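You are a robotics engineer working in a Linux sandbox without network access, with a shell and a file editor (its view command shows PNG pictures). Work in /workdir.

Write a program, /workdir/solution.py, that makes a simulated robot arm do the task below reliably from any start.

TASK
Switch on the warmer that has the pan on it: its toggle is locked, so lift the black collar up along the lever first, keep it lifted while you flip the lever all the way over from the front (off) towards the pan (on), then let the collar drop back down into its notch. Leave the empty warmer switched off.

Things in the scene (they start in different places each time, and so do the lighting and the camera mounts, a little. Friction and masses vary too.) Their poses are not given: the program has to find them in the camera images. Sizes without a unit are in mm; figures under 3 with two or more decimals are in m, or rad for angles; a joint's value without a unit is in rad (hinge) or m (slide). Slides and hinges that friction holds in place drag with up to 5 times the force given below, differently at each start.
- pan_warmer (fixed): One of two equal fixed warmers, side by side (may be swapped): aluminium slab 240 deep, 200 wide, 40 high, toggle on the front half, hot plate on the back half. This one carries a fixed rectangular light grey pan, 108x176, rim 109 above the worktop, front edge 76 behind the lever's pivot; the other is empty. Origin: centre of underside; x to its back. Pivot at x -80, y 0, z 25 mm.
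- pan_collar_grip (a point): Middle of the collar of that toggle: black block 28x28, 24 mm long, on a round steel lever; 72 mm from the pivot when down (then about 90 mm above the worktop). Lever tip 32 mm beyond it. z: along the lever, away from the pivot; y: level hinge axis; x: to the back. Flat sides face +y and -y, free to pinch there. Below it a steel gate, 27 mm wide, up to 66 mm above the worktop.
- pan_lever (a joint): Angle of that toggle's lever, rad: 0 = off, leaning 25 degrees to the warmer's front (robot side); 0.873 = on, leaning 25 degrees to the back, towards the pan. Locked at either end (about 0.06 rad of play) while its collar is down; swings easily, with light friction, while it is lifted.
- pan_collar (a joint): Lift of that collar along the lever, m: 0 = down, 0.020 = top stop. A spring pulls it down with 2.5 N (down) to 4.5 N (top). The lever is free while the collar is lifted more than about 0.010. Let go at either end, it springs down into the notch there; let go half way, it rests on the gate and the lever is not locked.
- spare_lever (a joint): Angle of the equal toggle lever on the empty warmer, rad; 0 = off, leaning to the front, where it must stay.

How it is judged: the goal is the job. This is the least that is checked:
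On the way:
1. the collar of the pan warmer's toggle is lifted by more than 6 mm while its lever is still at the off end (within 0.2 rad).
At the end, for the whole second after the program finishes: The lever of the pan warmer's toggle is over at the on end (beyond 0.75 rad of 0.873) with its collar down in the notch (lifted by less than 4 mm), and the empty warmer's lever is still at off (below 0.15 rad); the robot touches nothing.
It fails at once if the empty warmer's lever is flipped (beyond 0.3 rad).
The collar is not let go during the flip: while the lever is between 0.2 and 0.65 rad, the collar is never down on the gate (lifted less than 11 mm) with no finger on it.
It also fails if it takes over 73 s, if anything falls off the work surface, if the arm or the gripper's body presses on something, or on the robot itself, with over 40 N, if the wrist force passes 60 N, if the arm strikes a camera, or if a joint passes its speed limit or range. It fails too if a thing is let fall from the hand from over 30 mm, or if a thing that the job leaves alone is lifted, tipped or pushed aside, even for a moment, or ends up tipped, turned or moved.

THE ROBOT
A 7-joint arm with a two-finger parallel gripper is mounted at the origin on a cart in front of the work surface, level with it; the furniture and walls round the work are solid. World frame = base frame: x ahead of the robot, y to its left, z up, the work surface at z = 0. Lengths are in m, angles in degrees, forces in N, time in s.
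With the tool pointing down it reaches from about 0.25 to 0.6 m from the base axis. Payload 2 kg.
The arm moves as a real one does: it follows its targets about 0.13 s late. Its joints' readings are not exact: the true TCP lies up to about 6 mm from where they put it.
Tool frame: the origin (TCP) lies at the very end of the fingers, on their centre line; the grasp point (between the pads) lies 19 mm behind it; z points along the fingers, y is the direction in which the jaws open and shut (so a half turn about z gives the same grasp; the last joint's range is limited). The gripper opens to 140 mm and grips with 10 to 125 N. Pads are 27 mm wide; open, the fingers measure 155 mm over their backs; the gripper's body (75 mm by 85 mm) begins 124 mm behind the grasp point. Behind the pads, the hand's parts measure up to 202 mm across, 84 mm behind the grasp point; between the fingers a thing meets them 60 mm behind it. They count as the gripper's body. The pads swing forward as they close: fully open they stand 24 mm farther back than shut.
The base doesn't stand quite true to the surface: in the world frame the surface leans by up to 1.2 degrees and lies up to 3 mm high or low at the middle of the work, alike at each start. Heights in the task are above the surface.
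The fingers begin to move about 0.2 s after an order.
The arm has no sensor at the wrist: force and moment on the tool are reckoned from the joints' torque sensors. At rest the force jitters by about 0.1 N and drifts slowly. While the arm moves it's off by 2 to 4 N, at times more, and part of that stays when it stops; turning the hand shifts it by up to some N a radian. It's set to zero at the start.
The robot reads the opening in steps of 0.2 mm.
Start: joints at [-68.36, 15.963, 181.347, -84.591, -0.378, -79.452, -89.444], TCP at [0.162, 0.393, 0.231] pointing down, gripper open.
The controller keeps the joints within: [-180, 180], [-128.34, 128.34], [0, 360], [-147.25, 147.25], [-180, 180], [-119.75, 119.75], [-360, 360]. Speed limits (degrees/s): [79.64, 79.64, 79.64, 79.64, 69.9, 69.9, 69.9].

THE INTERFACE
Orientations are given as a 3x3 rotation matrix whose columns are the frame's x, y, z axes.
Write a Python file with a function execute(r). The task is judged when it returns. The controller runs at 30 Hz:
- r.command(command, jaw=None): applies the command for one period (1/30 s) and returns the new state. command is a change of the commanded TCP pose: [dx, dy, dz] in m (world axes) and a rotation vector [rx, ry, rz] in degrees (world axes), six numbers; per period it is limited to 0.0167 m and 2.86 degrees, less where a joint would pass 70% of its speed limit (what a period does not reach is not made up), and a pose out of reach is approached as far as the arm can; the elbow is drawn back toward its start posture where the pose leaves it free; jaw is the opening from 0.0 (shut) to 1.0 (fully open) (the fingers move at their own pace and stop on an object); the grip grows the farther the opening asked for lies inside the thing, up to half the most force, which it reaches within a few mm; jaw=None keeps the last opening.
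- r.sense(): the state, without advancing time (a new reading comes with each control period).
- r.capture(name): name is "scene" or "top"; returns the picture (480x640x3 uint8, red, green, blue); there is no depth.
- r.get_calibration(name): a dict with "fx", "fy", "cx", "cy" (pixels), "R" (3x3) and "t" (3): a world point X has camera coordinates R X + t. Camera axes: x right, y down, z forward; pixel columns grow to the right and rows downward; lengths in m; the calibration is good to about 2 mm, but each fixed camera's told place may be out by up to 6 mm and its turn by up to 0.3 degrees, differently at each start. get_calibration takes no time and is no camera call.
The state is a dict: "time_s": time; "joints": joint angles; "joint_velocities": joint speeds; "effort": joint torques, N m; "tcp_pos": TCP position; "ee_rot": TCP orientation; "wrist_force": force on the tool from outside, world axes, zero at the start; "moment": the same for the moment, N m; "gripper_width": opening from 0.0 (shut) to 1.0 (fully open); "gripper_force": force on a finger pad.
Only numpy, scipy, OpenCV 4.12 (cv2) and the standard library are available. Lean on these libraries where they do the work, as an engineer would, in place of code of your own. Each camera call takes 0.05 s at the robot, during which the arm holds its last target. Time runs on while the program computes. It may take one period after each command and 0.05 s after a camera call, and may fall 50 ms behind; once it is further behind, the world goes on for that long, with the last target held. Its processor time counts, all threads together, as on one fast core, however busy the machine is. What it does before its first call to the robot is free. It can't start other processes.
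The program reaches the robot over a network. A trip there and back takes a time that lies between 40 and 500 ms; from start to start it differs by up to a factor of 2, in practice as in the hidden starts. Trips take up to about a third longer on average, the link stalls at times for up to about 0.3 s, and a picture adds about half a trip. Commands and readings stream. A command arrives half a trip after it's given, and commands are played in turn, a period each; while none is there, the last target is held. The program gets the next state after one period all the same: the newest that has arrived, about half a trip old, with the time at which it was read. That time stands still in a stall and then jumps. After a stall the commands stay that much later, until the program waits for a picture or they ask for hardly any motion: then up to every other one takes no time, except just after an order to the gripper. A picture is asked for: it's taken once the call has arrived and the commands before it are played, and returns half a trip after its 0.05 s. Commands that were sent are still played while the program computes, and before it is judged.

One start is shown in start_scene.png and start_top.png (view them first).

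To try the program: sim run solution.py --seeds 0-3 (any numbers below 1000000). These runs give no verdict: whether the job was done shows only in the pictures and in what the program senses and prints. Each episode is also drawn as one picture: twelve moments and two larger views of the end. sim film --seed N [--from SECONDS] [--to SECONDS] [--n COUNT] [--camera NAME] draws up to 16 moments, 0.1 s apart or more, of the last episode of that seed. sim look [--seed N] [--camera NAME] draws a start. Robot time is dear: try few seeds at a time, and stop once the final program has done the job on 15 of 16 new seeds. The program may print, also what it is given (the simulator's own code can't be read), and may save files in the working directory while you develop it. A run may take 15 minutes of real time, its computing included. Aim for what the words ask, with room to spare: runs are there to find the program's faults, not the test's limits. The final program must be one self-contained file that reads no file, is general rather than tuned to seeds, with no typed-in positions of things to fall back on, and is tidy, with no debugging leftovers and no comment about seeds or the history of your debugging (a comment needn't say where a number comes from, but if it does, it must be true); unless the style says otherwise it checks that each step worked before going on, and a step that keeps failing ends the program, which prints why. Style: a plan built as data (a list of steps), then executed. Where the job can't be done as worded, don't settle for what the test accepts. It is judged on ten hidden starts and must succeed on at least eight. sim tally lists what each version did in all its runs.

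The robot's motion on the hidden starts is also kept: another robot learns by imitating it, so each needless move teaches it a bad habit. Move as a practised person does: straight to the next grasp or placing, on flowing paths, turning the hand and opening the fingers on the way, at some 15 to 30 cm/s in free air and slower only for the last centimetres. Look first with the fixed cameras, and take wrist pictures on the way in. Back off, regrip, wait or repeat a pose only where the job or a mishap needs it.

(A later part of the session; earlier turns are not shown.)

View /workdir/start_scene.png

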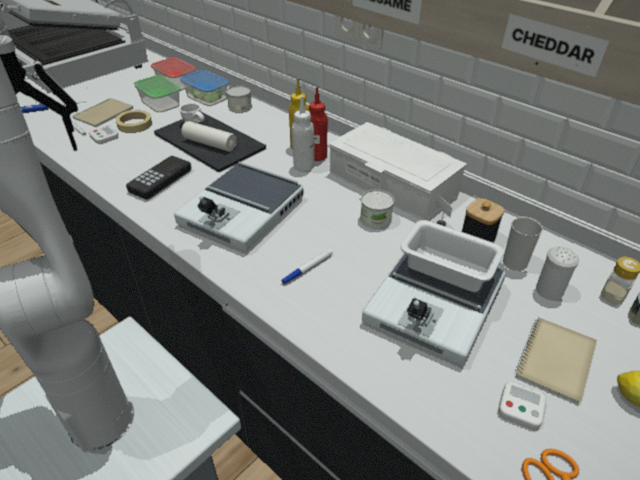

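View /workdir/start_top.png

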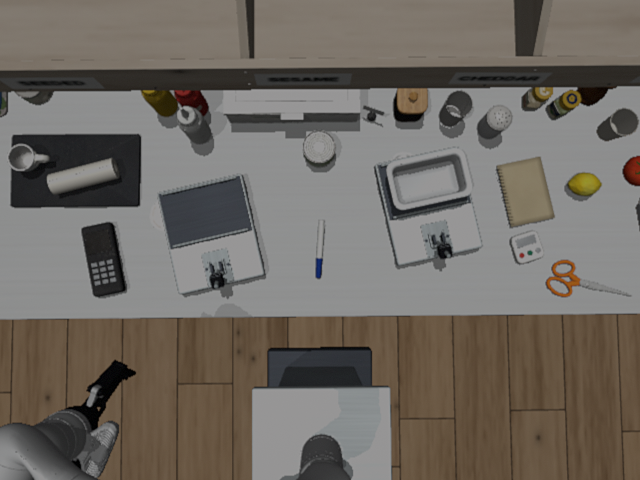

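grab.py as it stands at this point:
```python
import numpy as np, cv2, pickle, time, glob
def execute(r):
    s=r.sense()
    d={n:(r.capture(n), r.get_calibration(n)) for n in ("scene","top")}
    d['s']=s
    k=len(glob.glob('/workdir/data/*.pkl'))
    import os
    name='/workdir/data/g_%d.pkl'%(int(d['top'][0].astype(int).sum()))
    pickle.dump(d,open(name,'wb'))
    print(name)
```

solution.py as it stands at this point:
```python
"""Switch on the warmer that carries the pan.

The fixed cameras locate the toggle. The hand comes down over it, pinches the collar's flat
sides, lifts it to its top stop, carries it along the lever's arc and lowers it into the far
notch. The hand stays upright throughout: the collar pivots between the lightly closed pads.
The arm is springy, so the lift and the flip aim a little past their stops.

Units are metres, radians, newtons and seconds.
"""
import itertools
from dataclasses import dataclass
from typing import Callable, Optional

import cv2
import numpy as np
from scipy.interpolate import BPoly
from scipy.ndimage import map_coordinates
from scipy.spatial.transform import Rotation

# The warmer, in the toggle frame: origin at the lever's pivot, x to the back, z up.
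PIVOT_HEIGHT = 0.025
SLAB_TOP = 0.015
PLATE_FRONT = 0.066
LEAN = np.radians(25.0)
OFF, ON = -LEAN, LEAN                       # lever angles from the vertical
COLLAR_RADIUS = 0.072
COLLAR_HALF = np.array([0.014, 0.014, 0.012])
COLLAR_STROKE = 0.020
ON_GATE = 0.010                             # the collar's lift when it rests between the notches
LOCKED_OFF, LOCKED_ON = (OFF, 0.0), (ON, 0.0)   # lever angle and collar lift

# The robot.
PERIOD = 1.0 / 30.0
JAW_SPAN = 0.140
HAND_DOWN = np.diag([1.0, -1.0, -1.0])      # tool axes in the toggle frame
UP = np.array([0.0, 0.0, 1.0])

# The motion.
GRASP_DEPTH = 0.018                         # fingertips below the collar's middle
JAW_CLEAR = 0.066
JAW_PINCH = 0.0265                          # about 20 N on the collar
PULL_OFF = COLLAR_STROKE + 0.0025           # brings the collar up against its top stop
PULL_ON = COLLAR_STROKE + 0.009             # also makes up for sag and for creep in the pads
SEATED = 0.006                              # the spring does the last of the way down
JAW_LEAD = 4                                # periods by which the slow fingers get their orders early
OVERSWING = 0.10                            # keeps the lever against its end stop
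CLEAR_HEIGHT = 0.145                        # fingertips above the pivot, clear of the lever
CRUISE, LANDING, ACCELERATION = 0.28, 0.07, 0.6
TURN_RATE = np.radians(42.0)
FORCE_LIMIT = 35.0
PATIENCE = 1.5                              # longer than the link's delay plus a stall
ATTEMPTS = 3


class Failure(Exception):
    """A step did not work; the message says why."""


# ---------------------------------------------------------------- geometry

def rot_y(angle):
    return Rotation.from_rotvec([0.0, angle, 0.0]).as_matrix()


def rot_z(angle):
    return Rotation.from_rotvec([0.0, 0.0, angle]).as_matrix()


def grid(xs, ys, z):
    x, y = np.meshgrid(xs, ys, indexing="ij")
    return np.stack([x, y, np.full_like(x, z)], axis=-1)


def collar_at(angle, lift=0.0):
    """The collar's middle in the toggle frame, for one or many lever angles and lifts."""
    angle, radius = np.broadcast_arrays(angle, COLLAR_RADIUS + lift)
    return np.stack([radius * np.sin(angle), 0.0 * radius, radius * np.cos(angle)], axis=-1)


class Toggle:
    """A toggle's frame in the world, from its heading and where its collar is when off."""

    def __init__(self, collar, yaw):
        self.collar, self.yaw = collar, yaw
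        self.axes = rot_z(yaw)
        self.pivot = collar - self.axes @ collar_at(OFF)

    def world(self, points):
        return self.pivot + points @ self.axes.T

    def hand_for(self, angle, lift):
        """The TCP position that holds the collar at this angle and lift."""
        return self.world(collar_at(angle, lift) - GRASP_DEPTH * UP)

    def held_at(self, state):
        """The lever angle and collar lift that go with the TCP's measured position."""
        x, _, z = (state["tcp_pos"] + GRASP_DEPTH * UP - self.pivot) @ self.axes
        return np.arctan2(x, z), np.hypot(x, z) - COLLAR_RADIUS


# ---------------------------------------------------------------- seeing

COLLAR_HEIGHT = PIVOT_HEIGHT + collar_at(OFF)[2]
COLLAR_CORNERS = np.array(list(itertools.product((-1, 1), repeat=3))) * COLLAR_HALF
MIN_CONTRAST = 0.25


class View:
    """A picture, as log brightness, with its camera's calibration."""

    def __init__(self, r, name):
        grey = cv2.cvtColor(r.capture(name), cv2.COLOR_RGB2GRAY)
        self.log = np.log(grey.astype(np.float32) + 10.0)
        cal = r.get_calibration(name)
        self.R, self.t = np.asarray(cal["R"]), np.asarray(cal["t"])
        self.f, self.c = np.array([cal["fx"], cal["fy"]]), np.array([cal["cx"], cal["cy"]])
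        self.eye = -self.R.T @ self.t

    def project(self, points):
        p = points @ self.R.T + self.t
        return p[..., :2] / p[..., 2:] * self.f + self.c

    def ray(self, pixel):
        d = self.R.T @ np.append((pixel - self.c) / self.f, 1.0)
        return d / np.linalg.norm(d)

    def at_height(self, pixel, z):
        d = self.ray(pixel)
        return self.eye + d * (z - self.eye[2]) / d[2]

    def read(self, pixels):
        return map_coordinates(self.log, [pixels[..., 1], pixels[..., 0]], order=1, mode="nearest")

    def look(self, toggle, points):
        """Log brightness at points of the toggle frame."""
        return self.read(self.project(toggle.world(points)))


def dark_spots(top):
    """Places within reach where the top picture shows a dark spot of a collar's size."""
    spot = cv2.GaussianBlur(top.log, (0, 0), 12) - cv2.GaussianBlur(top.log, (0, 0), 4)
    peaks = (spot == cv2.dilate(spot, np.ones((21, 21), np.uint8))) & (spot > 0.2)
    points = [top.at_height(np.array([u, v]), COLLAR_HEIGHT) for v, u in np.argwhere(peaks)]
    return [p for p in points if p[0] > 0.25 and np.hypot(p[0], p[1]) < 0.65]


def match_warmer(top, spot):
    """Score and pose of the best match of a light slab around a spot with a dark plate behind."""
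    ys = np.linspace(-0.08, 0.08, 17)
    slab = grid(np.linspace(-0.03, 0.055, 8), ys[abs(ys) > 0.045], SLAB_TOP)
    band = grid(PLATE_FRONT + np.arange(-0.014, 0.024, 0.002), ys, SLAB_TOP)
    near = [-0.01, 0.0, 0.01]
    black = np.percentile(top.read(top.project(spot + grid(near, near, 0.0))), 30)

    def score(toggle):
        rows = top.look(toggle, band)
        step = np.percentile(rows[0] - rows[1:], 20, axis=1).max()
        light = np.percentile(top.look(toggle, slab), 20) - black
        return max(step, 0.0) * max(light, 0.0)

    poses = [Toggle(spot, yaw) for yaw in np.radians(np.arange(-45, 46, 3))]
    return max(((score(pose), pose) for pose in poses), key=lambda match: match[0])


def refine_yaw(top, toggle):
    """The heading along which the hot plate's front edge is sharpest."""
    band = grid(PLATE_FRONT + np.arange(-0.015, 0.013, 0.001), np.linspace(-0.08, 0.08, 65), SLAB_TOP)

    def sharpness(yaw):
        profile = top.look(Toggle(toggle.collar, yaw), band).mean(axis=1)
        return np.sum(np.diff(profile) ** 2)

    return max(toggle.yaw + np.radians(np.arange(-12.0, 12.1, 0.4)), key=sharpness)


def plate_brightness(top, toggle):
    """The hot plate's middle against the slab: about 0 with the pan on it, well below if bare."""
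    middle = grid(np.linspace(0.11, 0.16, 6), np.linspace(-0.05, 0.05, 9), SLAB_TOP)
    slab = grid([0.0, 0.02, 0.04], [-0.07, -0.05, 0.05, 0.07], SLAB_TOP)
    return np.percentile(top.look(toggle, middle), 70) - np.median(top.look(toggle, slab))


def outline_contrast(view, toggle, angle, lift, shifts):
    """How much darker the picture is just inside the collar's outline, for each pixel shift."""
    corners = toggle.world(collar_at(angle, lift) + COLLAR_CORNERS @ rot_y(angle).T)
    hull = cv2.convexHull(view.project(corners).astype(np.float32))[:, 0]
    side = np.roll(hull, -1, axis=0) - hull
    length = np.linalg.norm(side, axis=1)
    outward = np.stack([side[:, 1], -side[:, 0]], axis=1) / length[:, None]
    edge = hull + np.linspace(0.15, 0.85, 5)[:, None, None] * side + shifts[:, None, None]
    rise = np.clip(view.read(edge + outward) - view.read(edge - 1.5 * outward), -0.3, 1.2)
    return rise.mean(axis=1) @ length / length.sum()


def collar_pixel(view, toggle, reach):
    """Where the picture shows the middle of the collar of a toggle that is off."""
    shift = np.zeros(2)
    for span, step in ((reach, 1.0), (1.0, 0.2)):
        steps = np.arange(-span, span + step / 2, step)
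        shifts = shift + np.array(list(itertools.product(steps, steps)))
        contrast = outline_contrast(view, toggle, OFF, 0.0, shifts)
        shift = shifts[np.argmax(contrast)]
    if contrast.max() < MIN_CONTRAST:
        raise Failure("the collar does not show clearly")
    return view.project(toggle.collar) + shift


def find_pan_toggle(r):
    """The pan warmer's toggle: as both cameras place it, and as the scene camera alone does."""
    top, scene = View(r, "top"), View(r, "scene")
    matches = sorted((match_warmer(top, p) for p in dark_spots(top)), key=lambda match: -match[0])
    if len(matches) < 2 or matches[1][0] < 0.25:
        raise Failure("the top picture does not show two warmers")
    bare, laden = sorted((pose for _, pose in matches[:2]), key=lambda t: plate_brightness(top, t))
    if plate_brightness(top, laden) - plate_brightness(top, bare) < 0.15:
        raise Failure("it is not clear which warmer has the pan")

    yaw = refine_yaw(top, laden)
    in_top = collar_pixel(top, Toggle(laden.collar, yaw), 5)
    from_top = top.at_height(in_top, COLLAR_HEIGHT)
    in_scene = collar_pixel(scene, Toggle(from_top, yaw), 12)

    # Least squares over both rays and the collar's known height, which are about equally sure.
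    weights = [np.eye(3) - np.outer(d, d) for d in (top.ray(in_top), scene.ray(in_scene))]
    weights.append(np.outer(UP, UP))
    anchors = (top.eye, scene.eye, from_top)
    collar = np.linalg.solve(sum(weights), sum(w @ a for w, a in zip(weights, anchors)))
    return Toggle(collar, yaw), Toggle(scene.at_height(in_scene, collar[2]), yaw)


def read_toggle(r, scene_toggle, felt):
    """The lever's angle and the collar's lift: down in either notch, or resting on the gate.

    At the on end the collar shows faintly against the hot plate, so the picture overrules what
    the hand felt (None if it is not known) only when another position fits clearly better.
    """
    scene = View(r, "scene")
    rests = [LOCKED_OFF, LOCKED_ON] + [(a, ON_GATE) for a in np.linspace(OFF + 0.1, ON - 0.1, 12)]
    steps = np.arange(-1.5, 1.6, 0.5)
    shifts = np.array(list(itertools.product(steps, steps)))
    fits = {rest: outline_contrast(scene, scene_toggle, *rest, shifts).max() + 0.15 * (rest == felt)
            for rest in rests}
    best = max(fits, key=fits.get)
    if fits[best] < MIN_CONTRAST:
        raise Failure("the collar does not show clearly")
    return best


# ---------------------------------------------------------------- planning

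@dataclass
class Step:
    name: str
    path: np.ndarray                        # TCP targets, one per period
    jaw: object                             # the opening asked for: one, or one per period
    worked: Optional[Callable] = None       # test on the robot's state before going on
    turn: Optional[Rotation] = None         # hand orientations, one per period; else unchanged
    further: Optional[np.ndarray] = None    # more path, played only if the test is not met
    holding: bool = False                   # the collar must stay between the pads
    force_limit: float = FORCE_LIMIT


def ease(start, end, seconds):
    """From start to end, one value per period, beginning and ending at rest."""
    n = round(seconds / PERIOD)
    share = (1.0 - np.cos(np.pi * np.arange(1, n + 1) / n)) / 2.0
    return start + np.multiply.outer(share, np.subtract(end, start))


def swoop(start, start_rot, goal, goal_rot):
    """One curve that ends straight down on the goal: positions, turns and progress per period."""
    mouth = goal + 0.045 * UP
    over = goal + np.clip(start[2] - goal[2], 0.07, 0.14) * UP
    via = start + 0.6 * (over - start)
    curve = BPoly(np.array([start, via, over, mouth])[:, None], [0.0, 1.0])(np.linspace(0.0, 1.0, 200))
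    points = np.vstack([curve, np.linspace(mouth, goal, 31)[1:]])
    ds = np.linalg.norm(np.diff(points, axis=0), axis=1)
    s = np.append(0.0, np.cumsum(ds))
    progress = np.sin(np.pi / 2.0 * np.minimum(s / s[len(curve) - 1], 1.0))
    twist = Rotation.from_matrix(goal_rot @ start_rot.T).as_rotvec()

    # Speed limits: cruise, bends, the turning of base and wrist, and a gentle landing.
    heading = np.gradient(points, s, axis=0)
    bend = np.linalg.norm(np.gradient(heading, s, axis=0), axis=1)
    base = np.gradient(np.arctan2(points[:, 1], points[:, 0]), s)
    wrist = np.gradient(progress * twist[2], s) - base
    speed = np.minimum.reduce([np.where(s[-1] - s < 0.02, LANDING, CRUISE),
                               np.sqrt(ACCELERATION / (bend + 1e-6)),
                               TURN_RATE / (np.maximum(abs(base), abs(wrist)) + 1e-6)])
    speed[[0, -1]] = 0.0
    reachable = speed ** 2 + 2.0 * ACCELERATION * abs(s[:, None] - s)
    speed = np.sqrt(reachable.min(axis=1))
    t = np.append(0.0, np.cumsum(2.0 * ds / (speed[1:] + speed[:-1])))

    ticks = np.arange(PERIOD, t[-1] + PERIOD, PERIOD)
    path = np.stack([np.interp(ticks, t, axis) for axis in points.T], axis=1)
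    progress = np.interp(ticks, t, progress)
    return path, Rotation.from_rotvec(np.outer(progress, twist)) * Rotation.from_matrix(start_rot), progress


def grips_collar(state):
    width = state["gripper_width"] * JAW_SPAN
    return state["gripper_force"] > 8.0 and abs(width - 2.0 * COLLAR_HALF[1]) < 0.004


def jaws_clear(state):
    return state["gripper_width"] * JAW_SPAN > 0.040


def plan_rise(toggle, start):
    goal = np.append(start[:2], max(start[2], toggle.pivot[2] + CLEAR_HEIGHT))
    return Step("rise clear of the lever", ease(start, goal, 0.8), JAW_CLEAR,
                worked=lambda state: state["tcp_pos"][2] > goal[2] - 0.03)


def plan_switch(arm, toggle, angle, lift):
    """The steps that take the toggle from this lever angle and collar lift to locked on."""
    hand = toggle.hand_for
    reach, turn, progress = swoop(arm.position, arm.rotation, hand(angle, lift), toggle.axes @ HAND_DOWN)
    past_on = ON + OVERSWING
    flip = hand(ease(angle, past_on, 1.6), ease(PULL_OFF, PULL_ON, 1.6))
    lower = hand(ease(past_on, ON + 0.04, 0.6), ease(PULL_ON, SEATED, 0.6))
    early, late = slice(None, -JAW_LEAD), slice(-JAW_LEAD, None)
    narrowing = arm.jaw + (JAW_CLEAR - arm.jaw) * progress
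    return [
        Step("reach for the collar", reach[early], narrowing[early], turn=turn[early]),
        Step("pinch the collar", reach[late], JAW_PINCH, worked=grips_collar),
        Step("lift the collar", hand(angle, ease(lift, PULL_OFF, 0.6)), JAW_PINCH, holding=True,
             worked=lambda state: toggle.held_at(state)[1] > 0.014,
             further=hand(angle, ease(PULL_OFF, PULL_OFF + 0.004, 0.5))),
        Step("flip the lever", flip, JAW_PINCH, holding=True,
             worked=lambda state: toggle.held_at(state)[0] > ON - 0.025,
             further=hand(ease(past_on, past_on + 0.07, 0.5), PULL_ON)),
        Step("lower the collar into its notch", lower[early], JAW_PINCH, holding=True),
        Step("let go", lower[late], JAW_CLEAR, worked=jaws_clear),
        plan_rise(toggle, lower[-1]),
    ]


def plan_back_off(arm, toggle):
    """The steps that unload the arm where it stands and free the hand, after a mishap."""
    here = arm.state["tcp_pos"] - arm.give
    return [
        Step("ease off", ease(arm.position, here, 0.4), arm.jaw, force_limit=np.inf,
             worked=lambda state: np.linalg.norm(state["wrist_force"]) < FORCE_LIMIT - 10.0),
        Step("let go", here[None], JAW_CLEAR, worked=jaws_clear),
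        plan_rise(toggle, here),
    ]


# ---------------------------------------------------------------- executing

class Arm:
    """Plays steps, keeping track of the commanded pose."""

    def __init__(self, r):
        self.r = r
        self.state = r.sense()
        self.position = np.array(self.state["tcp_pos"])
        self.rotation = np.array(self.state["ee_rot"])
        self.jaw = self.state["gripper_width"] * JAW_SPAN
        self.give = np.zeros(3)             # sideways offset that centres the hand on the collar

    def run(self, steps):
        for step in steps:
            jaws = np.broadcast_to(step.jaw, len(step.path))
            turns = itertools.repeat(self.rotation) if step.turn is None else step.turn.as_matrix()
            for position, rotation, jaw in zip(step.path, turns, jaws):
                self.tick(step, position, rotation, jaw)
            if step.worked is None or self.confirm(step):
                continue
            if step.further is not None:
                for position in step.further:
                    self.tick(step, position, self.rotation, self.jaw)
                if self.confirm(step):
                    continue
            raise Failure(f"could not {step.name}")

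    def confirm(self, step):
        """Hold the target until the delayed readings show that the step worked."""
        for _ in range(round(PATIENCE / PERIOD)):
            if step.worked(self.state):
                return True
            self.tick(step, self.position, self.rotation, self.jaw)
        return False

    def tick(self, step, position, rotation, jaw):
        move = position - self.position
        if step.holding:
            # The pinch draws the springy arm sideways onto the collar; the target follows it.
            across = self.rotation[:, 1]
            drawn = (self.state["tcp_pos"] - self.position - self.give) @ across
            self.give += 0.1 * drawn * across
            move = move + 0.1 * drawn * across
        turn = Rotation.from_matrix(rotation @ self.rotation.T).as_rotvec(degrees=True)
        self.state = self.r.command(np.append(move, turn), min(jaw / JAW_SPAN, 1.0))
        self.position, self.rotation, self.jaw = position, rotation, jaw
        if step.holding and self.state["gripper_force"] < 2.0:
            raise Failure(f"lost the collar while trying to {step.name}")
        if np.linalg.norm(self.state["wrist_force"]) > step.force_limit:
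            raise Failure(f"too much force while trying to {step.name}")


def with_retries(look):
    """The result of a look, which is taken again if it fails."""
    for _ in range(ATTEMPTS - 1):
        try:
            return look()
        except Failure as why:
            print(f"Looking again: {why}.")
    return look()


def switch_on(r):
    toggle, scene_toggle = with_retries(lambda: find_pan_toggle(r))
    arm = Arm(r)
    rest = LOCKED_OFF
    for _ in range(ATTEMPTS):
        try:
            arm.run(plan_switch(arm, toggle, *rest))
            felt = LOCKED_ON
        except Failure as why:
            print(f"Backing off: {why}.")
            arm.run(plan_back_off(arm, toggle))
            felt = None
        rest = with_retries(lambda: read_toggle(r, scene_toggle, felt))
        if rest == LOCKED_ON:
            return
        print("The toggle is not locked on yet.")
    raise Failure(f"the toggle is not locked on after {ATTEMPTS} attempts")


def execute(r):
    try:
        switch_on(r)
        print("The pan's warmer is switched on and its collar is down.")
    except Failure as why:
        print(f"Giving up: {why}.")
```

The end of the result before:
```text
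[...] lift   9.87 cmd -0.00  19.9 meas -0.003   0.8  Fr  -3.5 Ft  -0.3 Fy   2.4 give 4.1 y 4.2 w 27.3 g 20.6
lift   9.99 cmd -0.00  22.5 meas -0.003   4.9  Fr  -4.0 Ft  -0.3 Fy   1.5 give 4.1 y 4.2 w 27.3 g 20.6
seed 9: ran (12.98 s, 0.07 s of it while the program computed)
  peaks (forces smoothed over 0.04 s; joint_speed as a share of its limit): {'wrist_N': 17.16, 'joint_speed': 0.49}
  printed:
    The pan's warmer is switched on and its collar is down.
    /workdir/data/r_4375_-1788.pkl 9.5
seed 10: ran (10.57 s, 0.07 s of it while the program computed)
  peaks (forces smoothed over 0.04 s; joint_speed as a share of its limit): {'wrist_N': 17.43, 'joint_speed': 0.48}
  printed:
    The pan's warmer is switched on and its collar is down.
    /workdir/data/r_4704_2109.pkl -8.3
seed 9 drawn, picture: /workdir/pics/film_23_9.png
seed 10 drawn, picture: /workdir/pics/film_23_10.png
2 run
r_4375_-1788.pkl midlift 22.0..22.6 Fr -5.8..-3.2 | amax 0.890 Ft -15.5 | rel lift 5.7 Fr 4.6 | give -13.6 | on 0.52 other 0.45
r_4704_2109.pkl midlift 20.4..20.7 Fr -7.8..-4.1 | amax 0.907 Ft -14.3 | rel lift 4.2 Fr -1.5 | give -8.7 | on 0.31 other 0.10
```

```bash
cd /workdir; sed -i 's/^JAW_CLEAR = 0.066/JAW_CLEAR = 0.072/' solution.py; sed -n '1,55p;255,400p' solution.py; sim run solution.py --seeds 100-107
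```

```text
"""Switch on the warmer that carries the pan.

The fixed cameras locate the toggle. The hand comes down over it, pinches the collar's flat
sides, lifts it to its top stop, carries it along the lever's arc and lowers it into the far
notch. The hand stays upright throughout: the collar pivots between the lightly closed pads.
The arm is springy, so the lift and the flip aim a little past their stops.

Units are metres, radians, newtons and seconds.
"""
import itertools
from dataclasses import dataclass
from typing import Callable, Optional

import cv2
import numpy as np
from scipy.interpolate import BPoly
from scipy.ndimage import map_coordinates
from scipy.spatial.transform import Rotation

# The warmer, in the toggle frame: origin at the lever's pivot, x to the back, z up.
PIVOT_HEIGHT = 0.025
SLAB_TOP = 0.015
PLATE_FRONT = 0.066
LEAN = np.radians(25.0)
OFF, ON = -LEAN, LEAN                       # lever angles from the vertical
COLLAR_RADIUS = 0.072
COLLAR_HALF = np.array([0.014, 0.014, 0.012])
COLLAR_STROKE = 0.020
ON_GATE = 0.010                             # the collar's lift when it rests between the notches
LOCKED_OFF, LOCKED_ON = (OFF, 0.0), (ON, 0.0)   # lever angle and collar lift

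# The robot.
PERIOD = 1.0 / 30.0
JAW_SPAN = 0.140
HAND_DOWN = np.diag([1.0, -1.0, -1.0])      # tool axes in the toggle frame
UP = np.array([0.0, 0.0, 1.0])

# The motion.
GRASP_DEPTH = 0.018                         # fingertips below the collar's middle
JAW_CLEAR = 0.072
JAW_PINCH = 0.0265                          # about 20 N on the collar
PULL_OFF = COLLAR_STROKE + 0.0025           # brings the collar up against its top stop
PULL_ON = COLLAR_STROKE + 0.009             # also makes up for sag and for creep in the pads
SEATED = 0.006                              # the spring does the last of the way down
JAW_LEAD = 4                                # periods by which the slow fingers get their orders early
OVERSWING = 0.10                            # keeps the lever against its end stop
CLEAR_HEIGHT = 0.145                        # fingertips above the pivot, clear of the lever
CRUISE, LANDING, ACCELERATION = 0.28, 0.07, 0.6
TURN_RATE = np.radians(42.0)
FORCE_LIMIT = 35.0
PATIENCE = 1.5                              # longer than the link's delay plus a stall
ATTEMPTS = 3


class Failure(Exception):
    jaw: object                             # the opening asked for: one, or one per period
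    worked: Optional[Callable] = None       # test on the robot's state before going on
    turn: Optional[Rotation] = None         # hand orientations, one per period; else unchanged
    further: Optional[np.ndarray] = None    # more path, played only if the test is not met
    holding: bool = False                   # the collar must stay between the pads
    force_limit: float = FORCE_LIMIT


def ease(start, end, seconds):
    """From start to end, one value per period, beginning and ending at rest."""
    n = round(seconds / PERIOD)
    share = (1.0 - np.cos(np.pi * np.arange(1, n + 1) / n)) / 2.0
    return start + np.multiply.outer(share, np.subtract(end, start))


def swoop(start, start_rot, goal, goal_rot):
    """One curve that ends straight down on the goal: positions, turns and progress per period."""
    mouth = goal + 0.045 * UP
    over = goal + np.clip(start[2] - goal[2], 0.07, 0.14) * UP
    via = start + 0.6 * (over - start)
    curve = BPoly(np.array([start, via, over, mouth])[:, None], [0.0, 1.0])(np.linspace(0.0, 1.0, 200))
    points = np.vstack([curve, np.linspace(mouth, goal, 31)[1:]])
    ds = np.linalg.norm(np.diff(points, axis=0), axis=1)
    s = np.append(0.0, np.cumsum(ds))
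    progress = np.sin(np.pi / 2.0 * np.minimum(s / s[len(curve) - 1], 1.0))
    twist = Rotation.from_matrix(goal_rot @ start_rot.T).as_rotvec()

    # Speed limits: cruise, bends, the turning of base and wrist, and a gentle landing.
    heading = np.gradient(points, s, axis=0)
    bend = np.linalg.norm(np.gradient(heading, s, axis=0), axis=1)
    base = np.gradient(np.arctan2(points[:, 1], points[:, 0]), s)
    wrist = np.gradient(progress * twist[2], s) - base
    speed = np.minimum.reduce([np.where(s[-1] - s < 0.02, LANDING, CRUISE),
                               np.sqrt(ACCELERATION / (bend + 1e-6)),
                               TURN_RATE / (np.maximum(abs(base), abs(wrist)) + 1e-6)])
    speed[[0, -1]] = 0.0
    reachable = speed ** 2 + 2.0 * ACCELERATION * abs(s[:, None] - s)
    speed = np.sqrt(reachable.min(axis=1))
    t = np.append(0.0, np.cumsum(2.0 * ds / (speed[1:] + speed[:-1])))

    ticks = np.arange(PERIOD, t[-1] + PERIOD, PERIOD)
    path = np.stack([np.interp(ticks, t, axis) for axis in points.T], axis=1)
    progress = np.interp(ticks, t, progress)
    return path, Rotation.from_rotvec(np.outer(progress, twist)) * Rotation.from_matrix(start_rot), progress


def grips_collar(state):
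    width = state["gripper_width"] * JAW_SPAN
    return state["gripper_force"] > 8.0 and abs(width - 2.0 * COLLAR_HALF[1]) < 0.004


def jaws_clear(state):
    return state["gripper_width"] * JAW_SPAN > 0.040


def plan_rise(toggle, start):
    goal = np.append(start[:2], max(start[2], toggle.pivot[2] + CLEAR_HEIGHT))
    return Step("rise clear of the lever", ease(start, goal, 0.8), JAW_CLEAR,
                worked=lambda state: state["tcp_pos"][2] > goal[2] - 0.03)


def plan_switch(arm, toggle, angle, lift):
    """The steps that take the toggle from this lever angle and collar lift to locked on."""
    hand = toggle.hand_for
    reach, turn, progress = swoop(arm.position, arm.rotation, hand(angle, lift), toggle.axes @ HAND_DOWN)
    past_on = ON + OVERSWING
    flip = hand(ease(angle, past_on, 1.6), ease(PULL_OFF, PULL_ON, 1.6))
    lower = hand(ease(past_on, ON + 0.04, 0.6), ease(PULL_ON, SEATED, 0.6))
    early, late = slice(None, -JAW_LEAD), slice(-JAW_LEAD, None)
    narrowing = arm.jaw + (JAW_CLEAR - arm.jaw) * progress
    return [
        Step("reach for the collar", reach[early], narrowing[early], turn=turn[early]),
        Step("pinch the collar", reach[late], JAW_PINCH, worked=grips_collar),
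        Step("lift the collar", hand(angle, ease(lift, PULL_OFF, 0.6)), JAW_PINCH, holding=True,
             worked=lambda state: toggle.held_at(state)[1] > 0.014,
             further=hand(angle, ease(PULL_OFF, PULL_OFF + 0.004, 0.5))),
        Step("flip the lever", flip, JAW_PINCH, holding=True,
             worked=lambda state: toggle.held_at(state)[0] > ON - 0.025,
             further=hand(ease(past_on, past_on + 0.07, 0.5), PULL_ON)),
        Step("lower the collar into its notch", lower[early], JAW_PINCH, holding=True),
        Step("let go", lower[late], JAW_CLEAR, worked=jaws_clear),
        plan_rise(toggle, lower[-1]),
    ]


def plan_back_off(arm, toggle):
    """The steps that unload the arm where it stands and free the hand, after a mishap."""
    here = arm.state["tcp_pos"] - arm.give
    return [
        Step("ease off", ease(arm.position, here, 0.4), arm.jaw, force_limit=np.inf,
             worked=lambda state: np.linalg.norm(state["wrist_force"]) < FORCE_LIMIT - 10.0),
        Step("let go", here[None], JAW_CLEAR, worked=jaws_clear),
        plan_rise(toggle, here),
    ]


# ---------------------------------------------------------------- executing

class Arm:
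    """Plays steps, keeping track of the commanded pose."""

    def __init__(self, r):
        self.r = r
        self.state = r.sense()
        self.position = np.array(self.state["tcp_pos"])
        self.rotation = np.array(self.state["ee_rot"])
        self.jaw = self.state["gripper_width"] * JAW_SPAN
        self.give = np.zeros(3)             # sideways offset that centres the hand on the collar

    def run(self, steps):
        for step in steps:
            jaws = np.broadcast_to(step.jaw, len(step.path))
            turns = itertools.repeat(self.rotation) if step.turn is None else step.turn.as_matrix()
            for position, rotation, jaw in zip(step.path, turns, jaws):
                self.tick(step, position, rotation, jaw)
            if step.worked is None or self.confirm(step):
                continue
            if step.further is not None:
                for position in step.further:
                    self.tick(step, position, self.rotation, self.jaw)
                if self.confirm(step):
                    continue
            raise Failure(f"could not {step.name}")

    def confirm(self, step):
        """Hold the target until the delayed readings show that the step worked."""
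        for _ in range(round(PATIENCE / PERIOD)):
            if step.worked(self.state):
                return True
            self.tick(step, self.position, self.rotation, self.jaw)
        return False

    def tick(self, step, position, rotation, jaw):
        move = position - self.position
        if step.holding:
            # The pinch draws the springy arm sideways onto the collar; the target follows it.
            across = self.rotation[:, 1]
            drawn = (self.state["tcp_pos"] - self.position - self.give) @ across
            self.give += 0.1 * drawn * across
            move = move + 0.1 * drawn * across
        turn = Rotation.from_matrix(rotation @ self.rotation.T).as_rotvec(degrees=True)
        self.state = self.r.command(np.append(move, turn), min(jaw / JAW_SPAN, 1.0))
        self.position, self.rotation, self.jaw = position, rotation, jaw
        if step.holding and self.state["gripper_force"] < 2.0:
            raise Failure(f"lost the collar while trying to {step.name}")
        if np.linalg.norm(self.state["wrist_force"]) > step.force_limit:
seed 100: ran (12.22 s, 0.07 s of it while the program computed)
  peaks (forces smoothed over 0.04 s; joint_speed as a share of its limit): {'wrist_N': 16.35, 'joint_speed': 0.51}
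  printed:
    The pan's warmer is switched on and its collar is down.
seed 101: ran (11.88 s, 0.09 s of it while the program computed)
  peaks (forces smoothed over 0.04 s; joint_speed as a share of its limit): {'wrist_N': 13.86, 'joint_speed': 0.5}
  printed:
    The pan's warmer is switched on and its collar is down.
seed 102: ran (10.21 s, 0.09 s of it while the program computed)
  peaks (forces smoothed over 0.04 s; joint_speed as a share of its limit): {'wrist_N': 11.66, 'joint_speed': 0.52}
  printed:
    The pan's warmer is switched on and its collar is down.
seed 103: ran (11.46 s, 0.1 s of it while the program computed)
  peaks (forces smoothed over 0.04 s; joint_speed as a share of its limit): {'wrist_N': 13.97, 'joint_speed': 0.5}
  printed:
    The pan's warmer is switched on and its collar is down.
seed 104: ran (11.34 s, 0.09 s of it while the program computed)
  peaks (forces smoothed over 0.04 s; joint_speed as a share of its limit): {'wrist_N': 16.04, 'joint_speed': 0.51}
  printed:
    The pan's warmer is switched on and its collar is down.
seed 105: ran (10.94 s, 0.09 s of it while the program computed)
  peaks (forces smoothed over 0.04 s; joint_speed as a share of its limit): {'wrist_N': 17.54, 'joint_speed': 0.49}
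  printed:
    The pan's warmer is switched on and its collar is down.
seed 106: ran (13.93 s, 0.08 s of it while the program computed)
  peaks (forces smoothed over 0.04 s; joint_speed as a share of its limit): {'wrist_N': 14.79, 'joint_speed': 0.5}
  printed:
    The pan's warmer is switched on and its collar is down.
seed 107: ran (11.61 s, 0.09 s of it while the program computed)
  peaks (forces smoothed over 0.04 s; joint_speed as a share of its limit): {'wrist_N': 15.11, 'joint_speed': 0.44}
  printed:
    The pan's warmer is switched on and its collar is down.
seed 100 drawn, picture: /workdir/pics/film_31_100.png
seed 101 drawn, picture: /workdir/pics/film_31_101.png
seed 102 drawn, picture: /workdir/pics/film_31_102.png
seed 103 drawn, picture: /workdir/pics/film_31_103.png
seed 104 drawn, picture: /workdir/pics/film_31_104.png
seed 105 drawn, picture: /workdir/pics/film_31_105.png
seed 106 drawn, picture: /workdir/pics/film_31_106.png
seed 107 drawn, picture: /workdir/pics/film_31_107.png
8 run
```

```bash
cd /workdir; sim run solution.py --seeds 108-115 | grep -v drawn; python3 - <<'E'
import cv2,glob,numpy as np
T=[]
for s in range(100,116):
    im=cv2.imread(glob.glob('/workdir/pics/film_*_%d.png'%s)[0])[675:,600:]
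    w=cv2.resize(im[135:355,160:470],None,fx=2,fy=2,interpolation=cv2.INTER_CUBIC);cv2.putText(w,str(s),(5,430),0,1,(0,255,255),2);T.append(w)
for k in range(2):cv2.imwrite('/workdir/end%d.png'%k,np.vstack([np.hstack(T[i:i+2]) for i in range(8*k,8*k+8,2)]))
E
sim tally
```

View /workdir/end0.png

View /workdir/end1.png

```text
seed 108: ran (11.04 s, 0.08 s of it while the program computed)
  peaks (forces smoothed over 0.04 s; joint_speed as a share of its limit): {'wrist_N': 14.37, 'joint_speed': 0.46}
  printed:
    The pan's warmer is switched on and its collar is down.
seed 109: ran (13.52 s, 0.08 s of it while the program computed)
  peaks (forces smoothed over 0.04 s; joint_speed as a share of its limit): {'wrist_N': 19.07, 'joint_speed': 0.51}
  printed:
    The pan's warmer is switched on and its collar is down.
seed 110: ran (11.79 s, 0.08 s of it while the program computed)
  peaks (forces smoothed over 0.04 s; joint_speed as a share of its limit): {'wrist_N': 17.3, 'joint_speed': 0.51}
  printed:
    The pan's warmer is switched on and its collar is down.
seed 111: ran (11.29 s, 0.1 s of it while the program computed)
  peaks (forces smoothed over 0.04 s; joint_speed as a share of its limit): {'wrist_N': 11.86, 'joint_speed': 0.47}
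  printed:
    The pan's warmer is switched on and its collar is down.
seed 112: ran (9.79 s, 0.08 s of it while the program computed)
  peaks (forces smoothed over 0.04 s; joint_speed as a share of its limit): {'wrist_N': 12.39, 'joint_speed': 0.54}
  printed:
    The pan's warmer is switched on and its collar is down.
seed 113: ran (11.77 s, 0.09 s of it while the program computed)
  peaks (forces smoothed over 0.04 s; joint_speed as a share of its limit): {'wrist_N': 13.03, 'joint_speed': 0.47}
  printed:
    The pan's warmer is switched on and its collar is down.
seed 114: ran (11.65 s, 0.09 s of it while the program computed)
  peaks (forces smoothed over 0.04 s; joint_speed as a share of its limit): {'wrist_N': 15.82, 'joint_speed': 0.5}
  printed:
    The pan's warmer is switched on and its collar is down.
seed 115: ran (5.12 s, 0.25 s of it while the program computed)
  peaks (forces smoothed over 0.04 s; joint_speed as a share of its limit): {'wrist_N': 0.02, 'joint_speed': 0.0}
  printed:
    Looking again: it is not clear which warmer has the pan.
    Looking again: it is not clear which warmer has the pan.
    Giving up: it is not clear which warmer has the pan.
8 run
version 1, grab.py: 2 runs, on seeds 0-1; peak wrist force 0 N, highest fall 0 mm
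version 2, grab.py: 10 runs, on seeds 2-11; peak wrist force 0 N, highest fall 0 mm
version 3, exp.py: 1 runs, on seeds 0; peak wrist force 11 N, highest fall 0 mm
version 4, dev.py: 3 runs, on seeds 1-3; peak wrist force 17 N, highest fall 0 mm
version 5, dev.py: 4 runs, on seeds 4-7; peak wrist force 19 N, highest fall 0 mm
version 6, dev.py: 1 runs, on seeds 8; peak wrist force 42 N, highest fall 0 mm
version 7, dev.py: 2 runs, on seeds 9-10; peak wrist force 17 N, highest fall 0 mm
version 8, solution.py as it stands: 16 runs, on seeds 100-115; peak wrist force 19 N, highest fall 0 mm
Traceback (most recent call last):
  File "<stdin>", line 4, in <module>
IndexError: list index out of range
```

```text
The path /workdir/end0.png does not exist. Please provide a valid path.
```

```text
The path /workdir/end1.png does not exist. Please provide a valid path.
```

```bash
cd /workdir; ls pics | grep -E "_1[01][0-9]"; sim run grab.py --seeds 115 | grep pkl; mv data/g_*.pkl data/s12.pkl; cat > dbg.py <<'E'
import pickle,numpy as np,solution as S,cv2
class R:
    def __init__(s,d):s.d=d
    def capture(s,n):return s.d[n][0]
    def get_calibration(s,n):return s.d[n][1]
d=pickle.load(open('data/s12.pkl','rb'));top=S.View(R(d),'top')
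for p in S.dark_spots(top):
    s,t=S.match_warmer(top,p);print(p,s,np.degrees(t.yaw),S.plate_brightness(top,t))
cv2.imwrite('z.png',cv2.resize(np.hstack([d['top'][0],d['scene'][0]]),None,fx=1.5,fy=1.5)[...,::-1])
E
python3 dbg.py
```

View /workdir/z.png

```text
film_31_100.png
film_31_101.png
film_31_102.png
film_31_103.png
film_31_104.png
film_31_105.png
film_31_106.png
film_31_107.png
film_39_108.png
film_39_109.png
film_39_110.png
film_39_111.png
film_39_112.png
film_39_113.png
film_39_114.png
    /workdir/data/g_105041415.pkl
[ 0.64980884 -0.01165405  0.09025416] 0.464803 3.0000000000000004 -0.00029563904
[0.63222172 0.12854431 0.09025416] 0.16119576 0.0 0.0019359589
[ 0.57460107 -0.14263472  0.09025416] 0.00021934483 -14.999999999999998 0.0003452301
[0.55094036 0.28718339 0.09025416] 1.5182512e-06 -18.0 0.35533333
[0.54198807 0.13246148 0.09025416] 4.4886365e-06 24.000000000000004 0.68685627
[ 0.49766146 -0.30542351  0.09025416] 0.0025504048 18.0 0.001496315
[ 0.4911746  -0.25953509  0.09025416] 0.060690593 6.000000000000001 0.012134552
[ 0.48684742 -0.2333253   0.09025416] 0.0043282676 6.000000000000001 0.076681614
[ 0.48258891 -0.16140938  0.09025416] 0.0016852596 6.000000000000001 0.0007224083
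[0.43753241 0.2229208  0.09025416] 0.42150712 -3.0000000000000004 -0.68045044
[0.42850633 0.00184644 0.09025416] 3.078652e-05 3.0000000000000004 0.0027041435
[0.39250032 0.42975471 0.09025416] 0.0025305408 -45.0 -0.006198883
[ 0.38910906 -0.26452181  0.09025416] 2.107234 9.0 0.0005016327
[0.37751169 0.47686784 0.09025416] 0.000118685966 -6.000000000000001 -0.02005291
[0.30165118 0.07311401 0.09025416] 1.447608e-05 18.0 0.008402348
```

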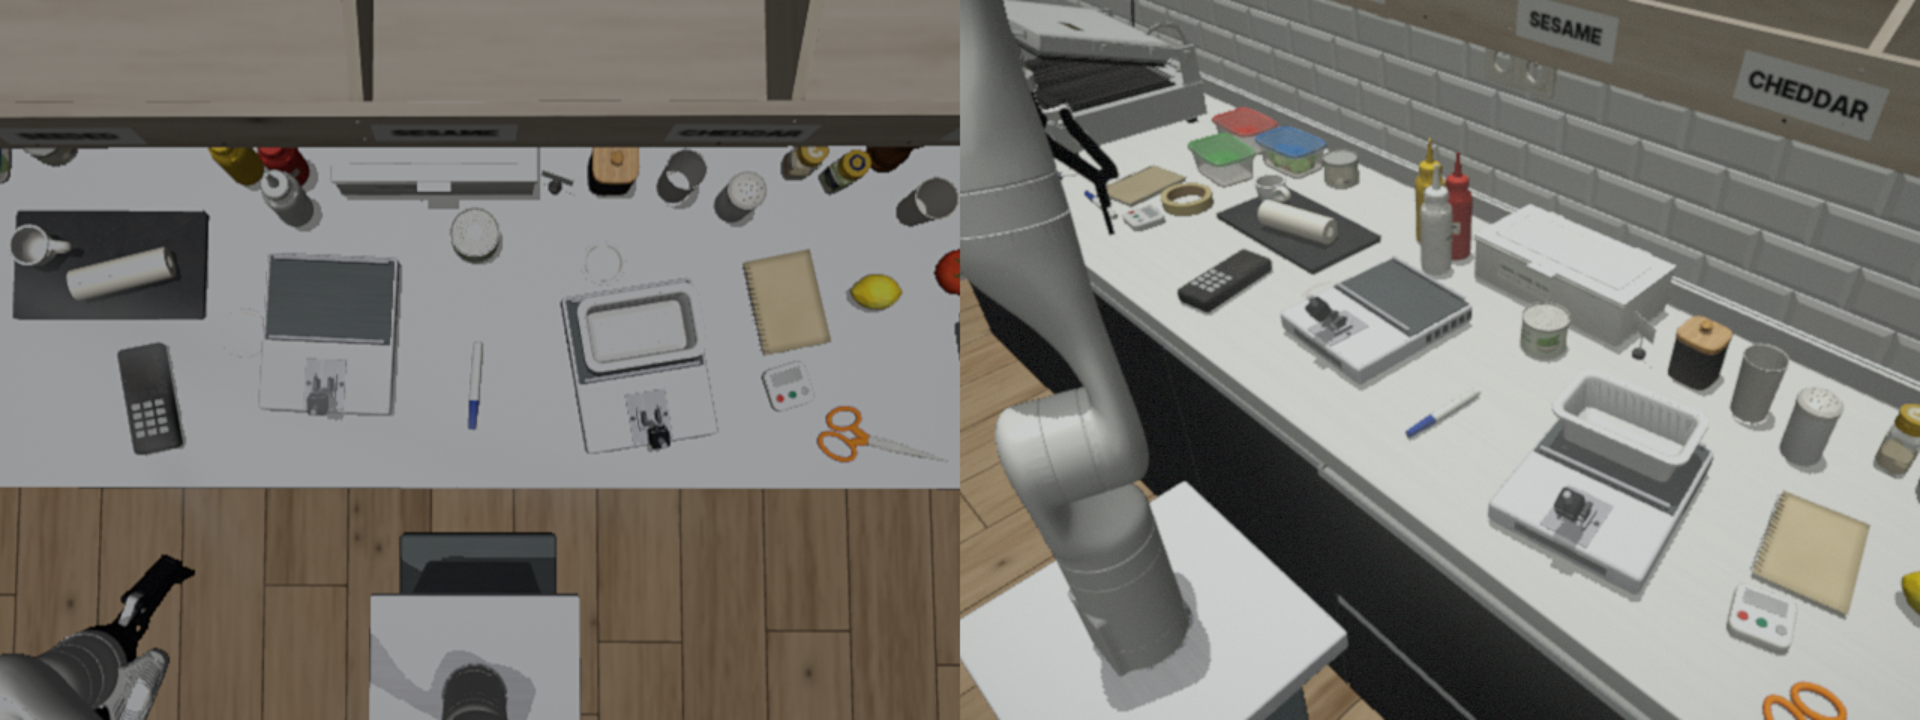

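```bash
cd /workdir; mkdir -p looks; for s in $(seq 200 319); do f=$(sim look --seed $s --camera top | sed 's/picture: //'); mv $f looks/$s.png; done; cat > lk.py <<'E'
import pickle,numpy as np,solution as S,cv2,glob
cal=pickle.load(open('data/s3.pkl','rb'))['top'][1]
rows=[]
for f in sorted(glob.glob('looks/*.png')):
    im=cv2.imread(f)[...,::-1].copy()
    class R:
        capture=lambda s,n:im
        get_calibration=lambda s,n:cal
    top=S.View(R(),'top')
    M=sorted([S.match_warmer(top,p) for p in S.dark_spots(top)],key=lambda m:-m[0])
    g=[m for m in M if .33<m[1].collar[0]<.53 and .1<abs(m[1].collar[1])<.34][:2];o=[m for m in M if m not in g]
    rows.append((round(float(g[1][0]),2),f,round(float(o[0][0]),2),o[0][1].collar[:2].round(2),[round(float(S.plate_brightness(top,m[1])),2) for m in g]))
rows.sort(key=lambda r:r[0]);print(im.shape)
for r in rows[:14]:print(r)
print(sorted(min(r[4]) for r in rows)[-5:],sorted(max(r[4]) for r in rows)[:5])
T=[cv2.imread(r[1])[110:340,110:530] for r in rows[:9]]
cv2.imwrite('z.png',np.vstack([np.hstack(T[i:i+3]) for i in range(0,9,3)]))
E
python3 lk.py
```

View /workdir/z.png

```text
(480, 640, 3)
(0.4, 'looks/261.png', 0.31, array([0.64, 0.01]), [0.0, -0.48])
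(0.45, 'looks/300.png', 0.26, array([0.63, 0.13]), [0.03, -0.58])
(0.46, 'looks/274.png', 0.17, array([0.65, 0.01]), [-0.75, -0.07])
(0.48, 'looks/257.png', 0.05, array([ 0.53, -0.13]), [-0.04, -0.83])
(0.48, 'looks/273.png', 0.3, array([ 0.65, -0.01]), [-0.02, -0.59])
(0.5, 'looks/317.png', 0.0, array([ 0.47, -0.12]), [-0.01, -0.55])
(0.51, 'looks/318.png', 0.26, array([0.64, 0.02]), [-0.0, -0.54])
(0.52, 'looks/222.png', 0.26, array([ 0.64, -0.  ]), [-0.04, -0.67])
(0.58, 'looks/245.png', 0.24, array([ 0.65, -0.02]), [-0.01, -0.63])
(0.58, 'looks/307.png', 0.01, array([0.52, 0.32]), [-0.73, 0.18])
(0.61, 'looks/212.png', 0.02, array([ 0.41, -0.16]), [-0.66, 0.01])
(0.62, 'looks/275.png', 0.38, array([0.63, 0.14]), [-0.0, -0.63])
(0.63, 'looks/219.png', 0.16, array([0.65, 0.02]), [0.0, -0.58])
(0.63, 'looks/298.png', 0.0, array([0.4 , 0.51]), [-0.02, -0.65])
[-0.58, -0.55, -0.55, -0.54, -0.48] [-0.37, -0.18, -0.16, -0.15, -0.14]
```

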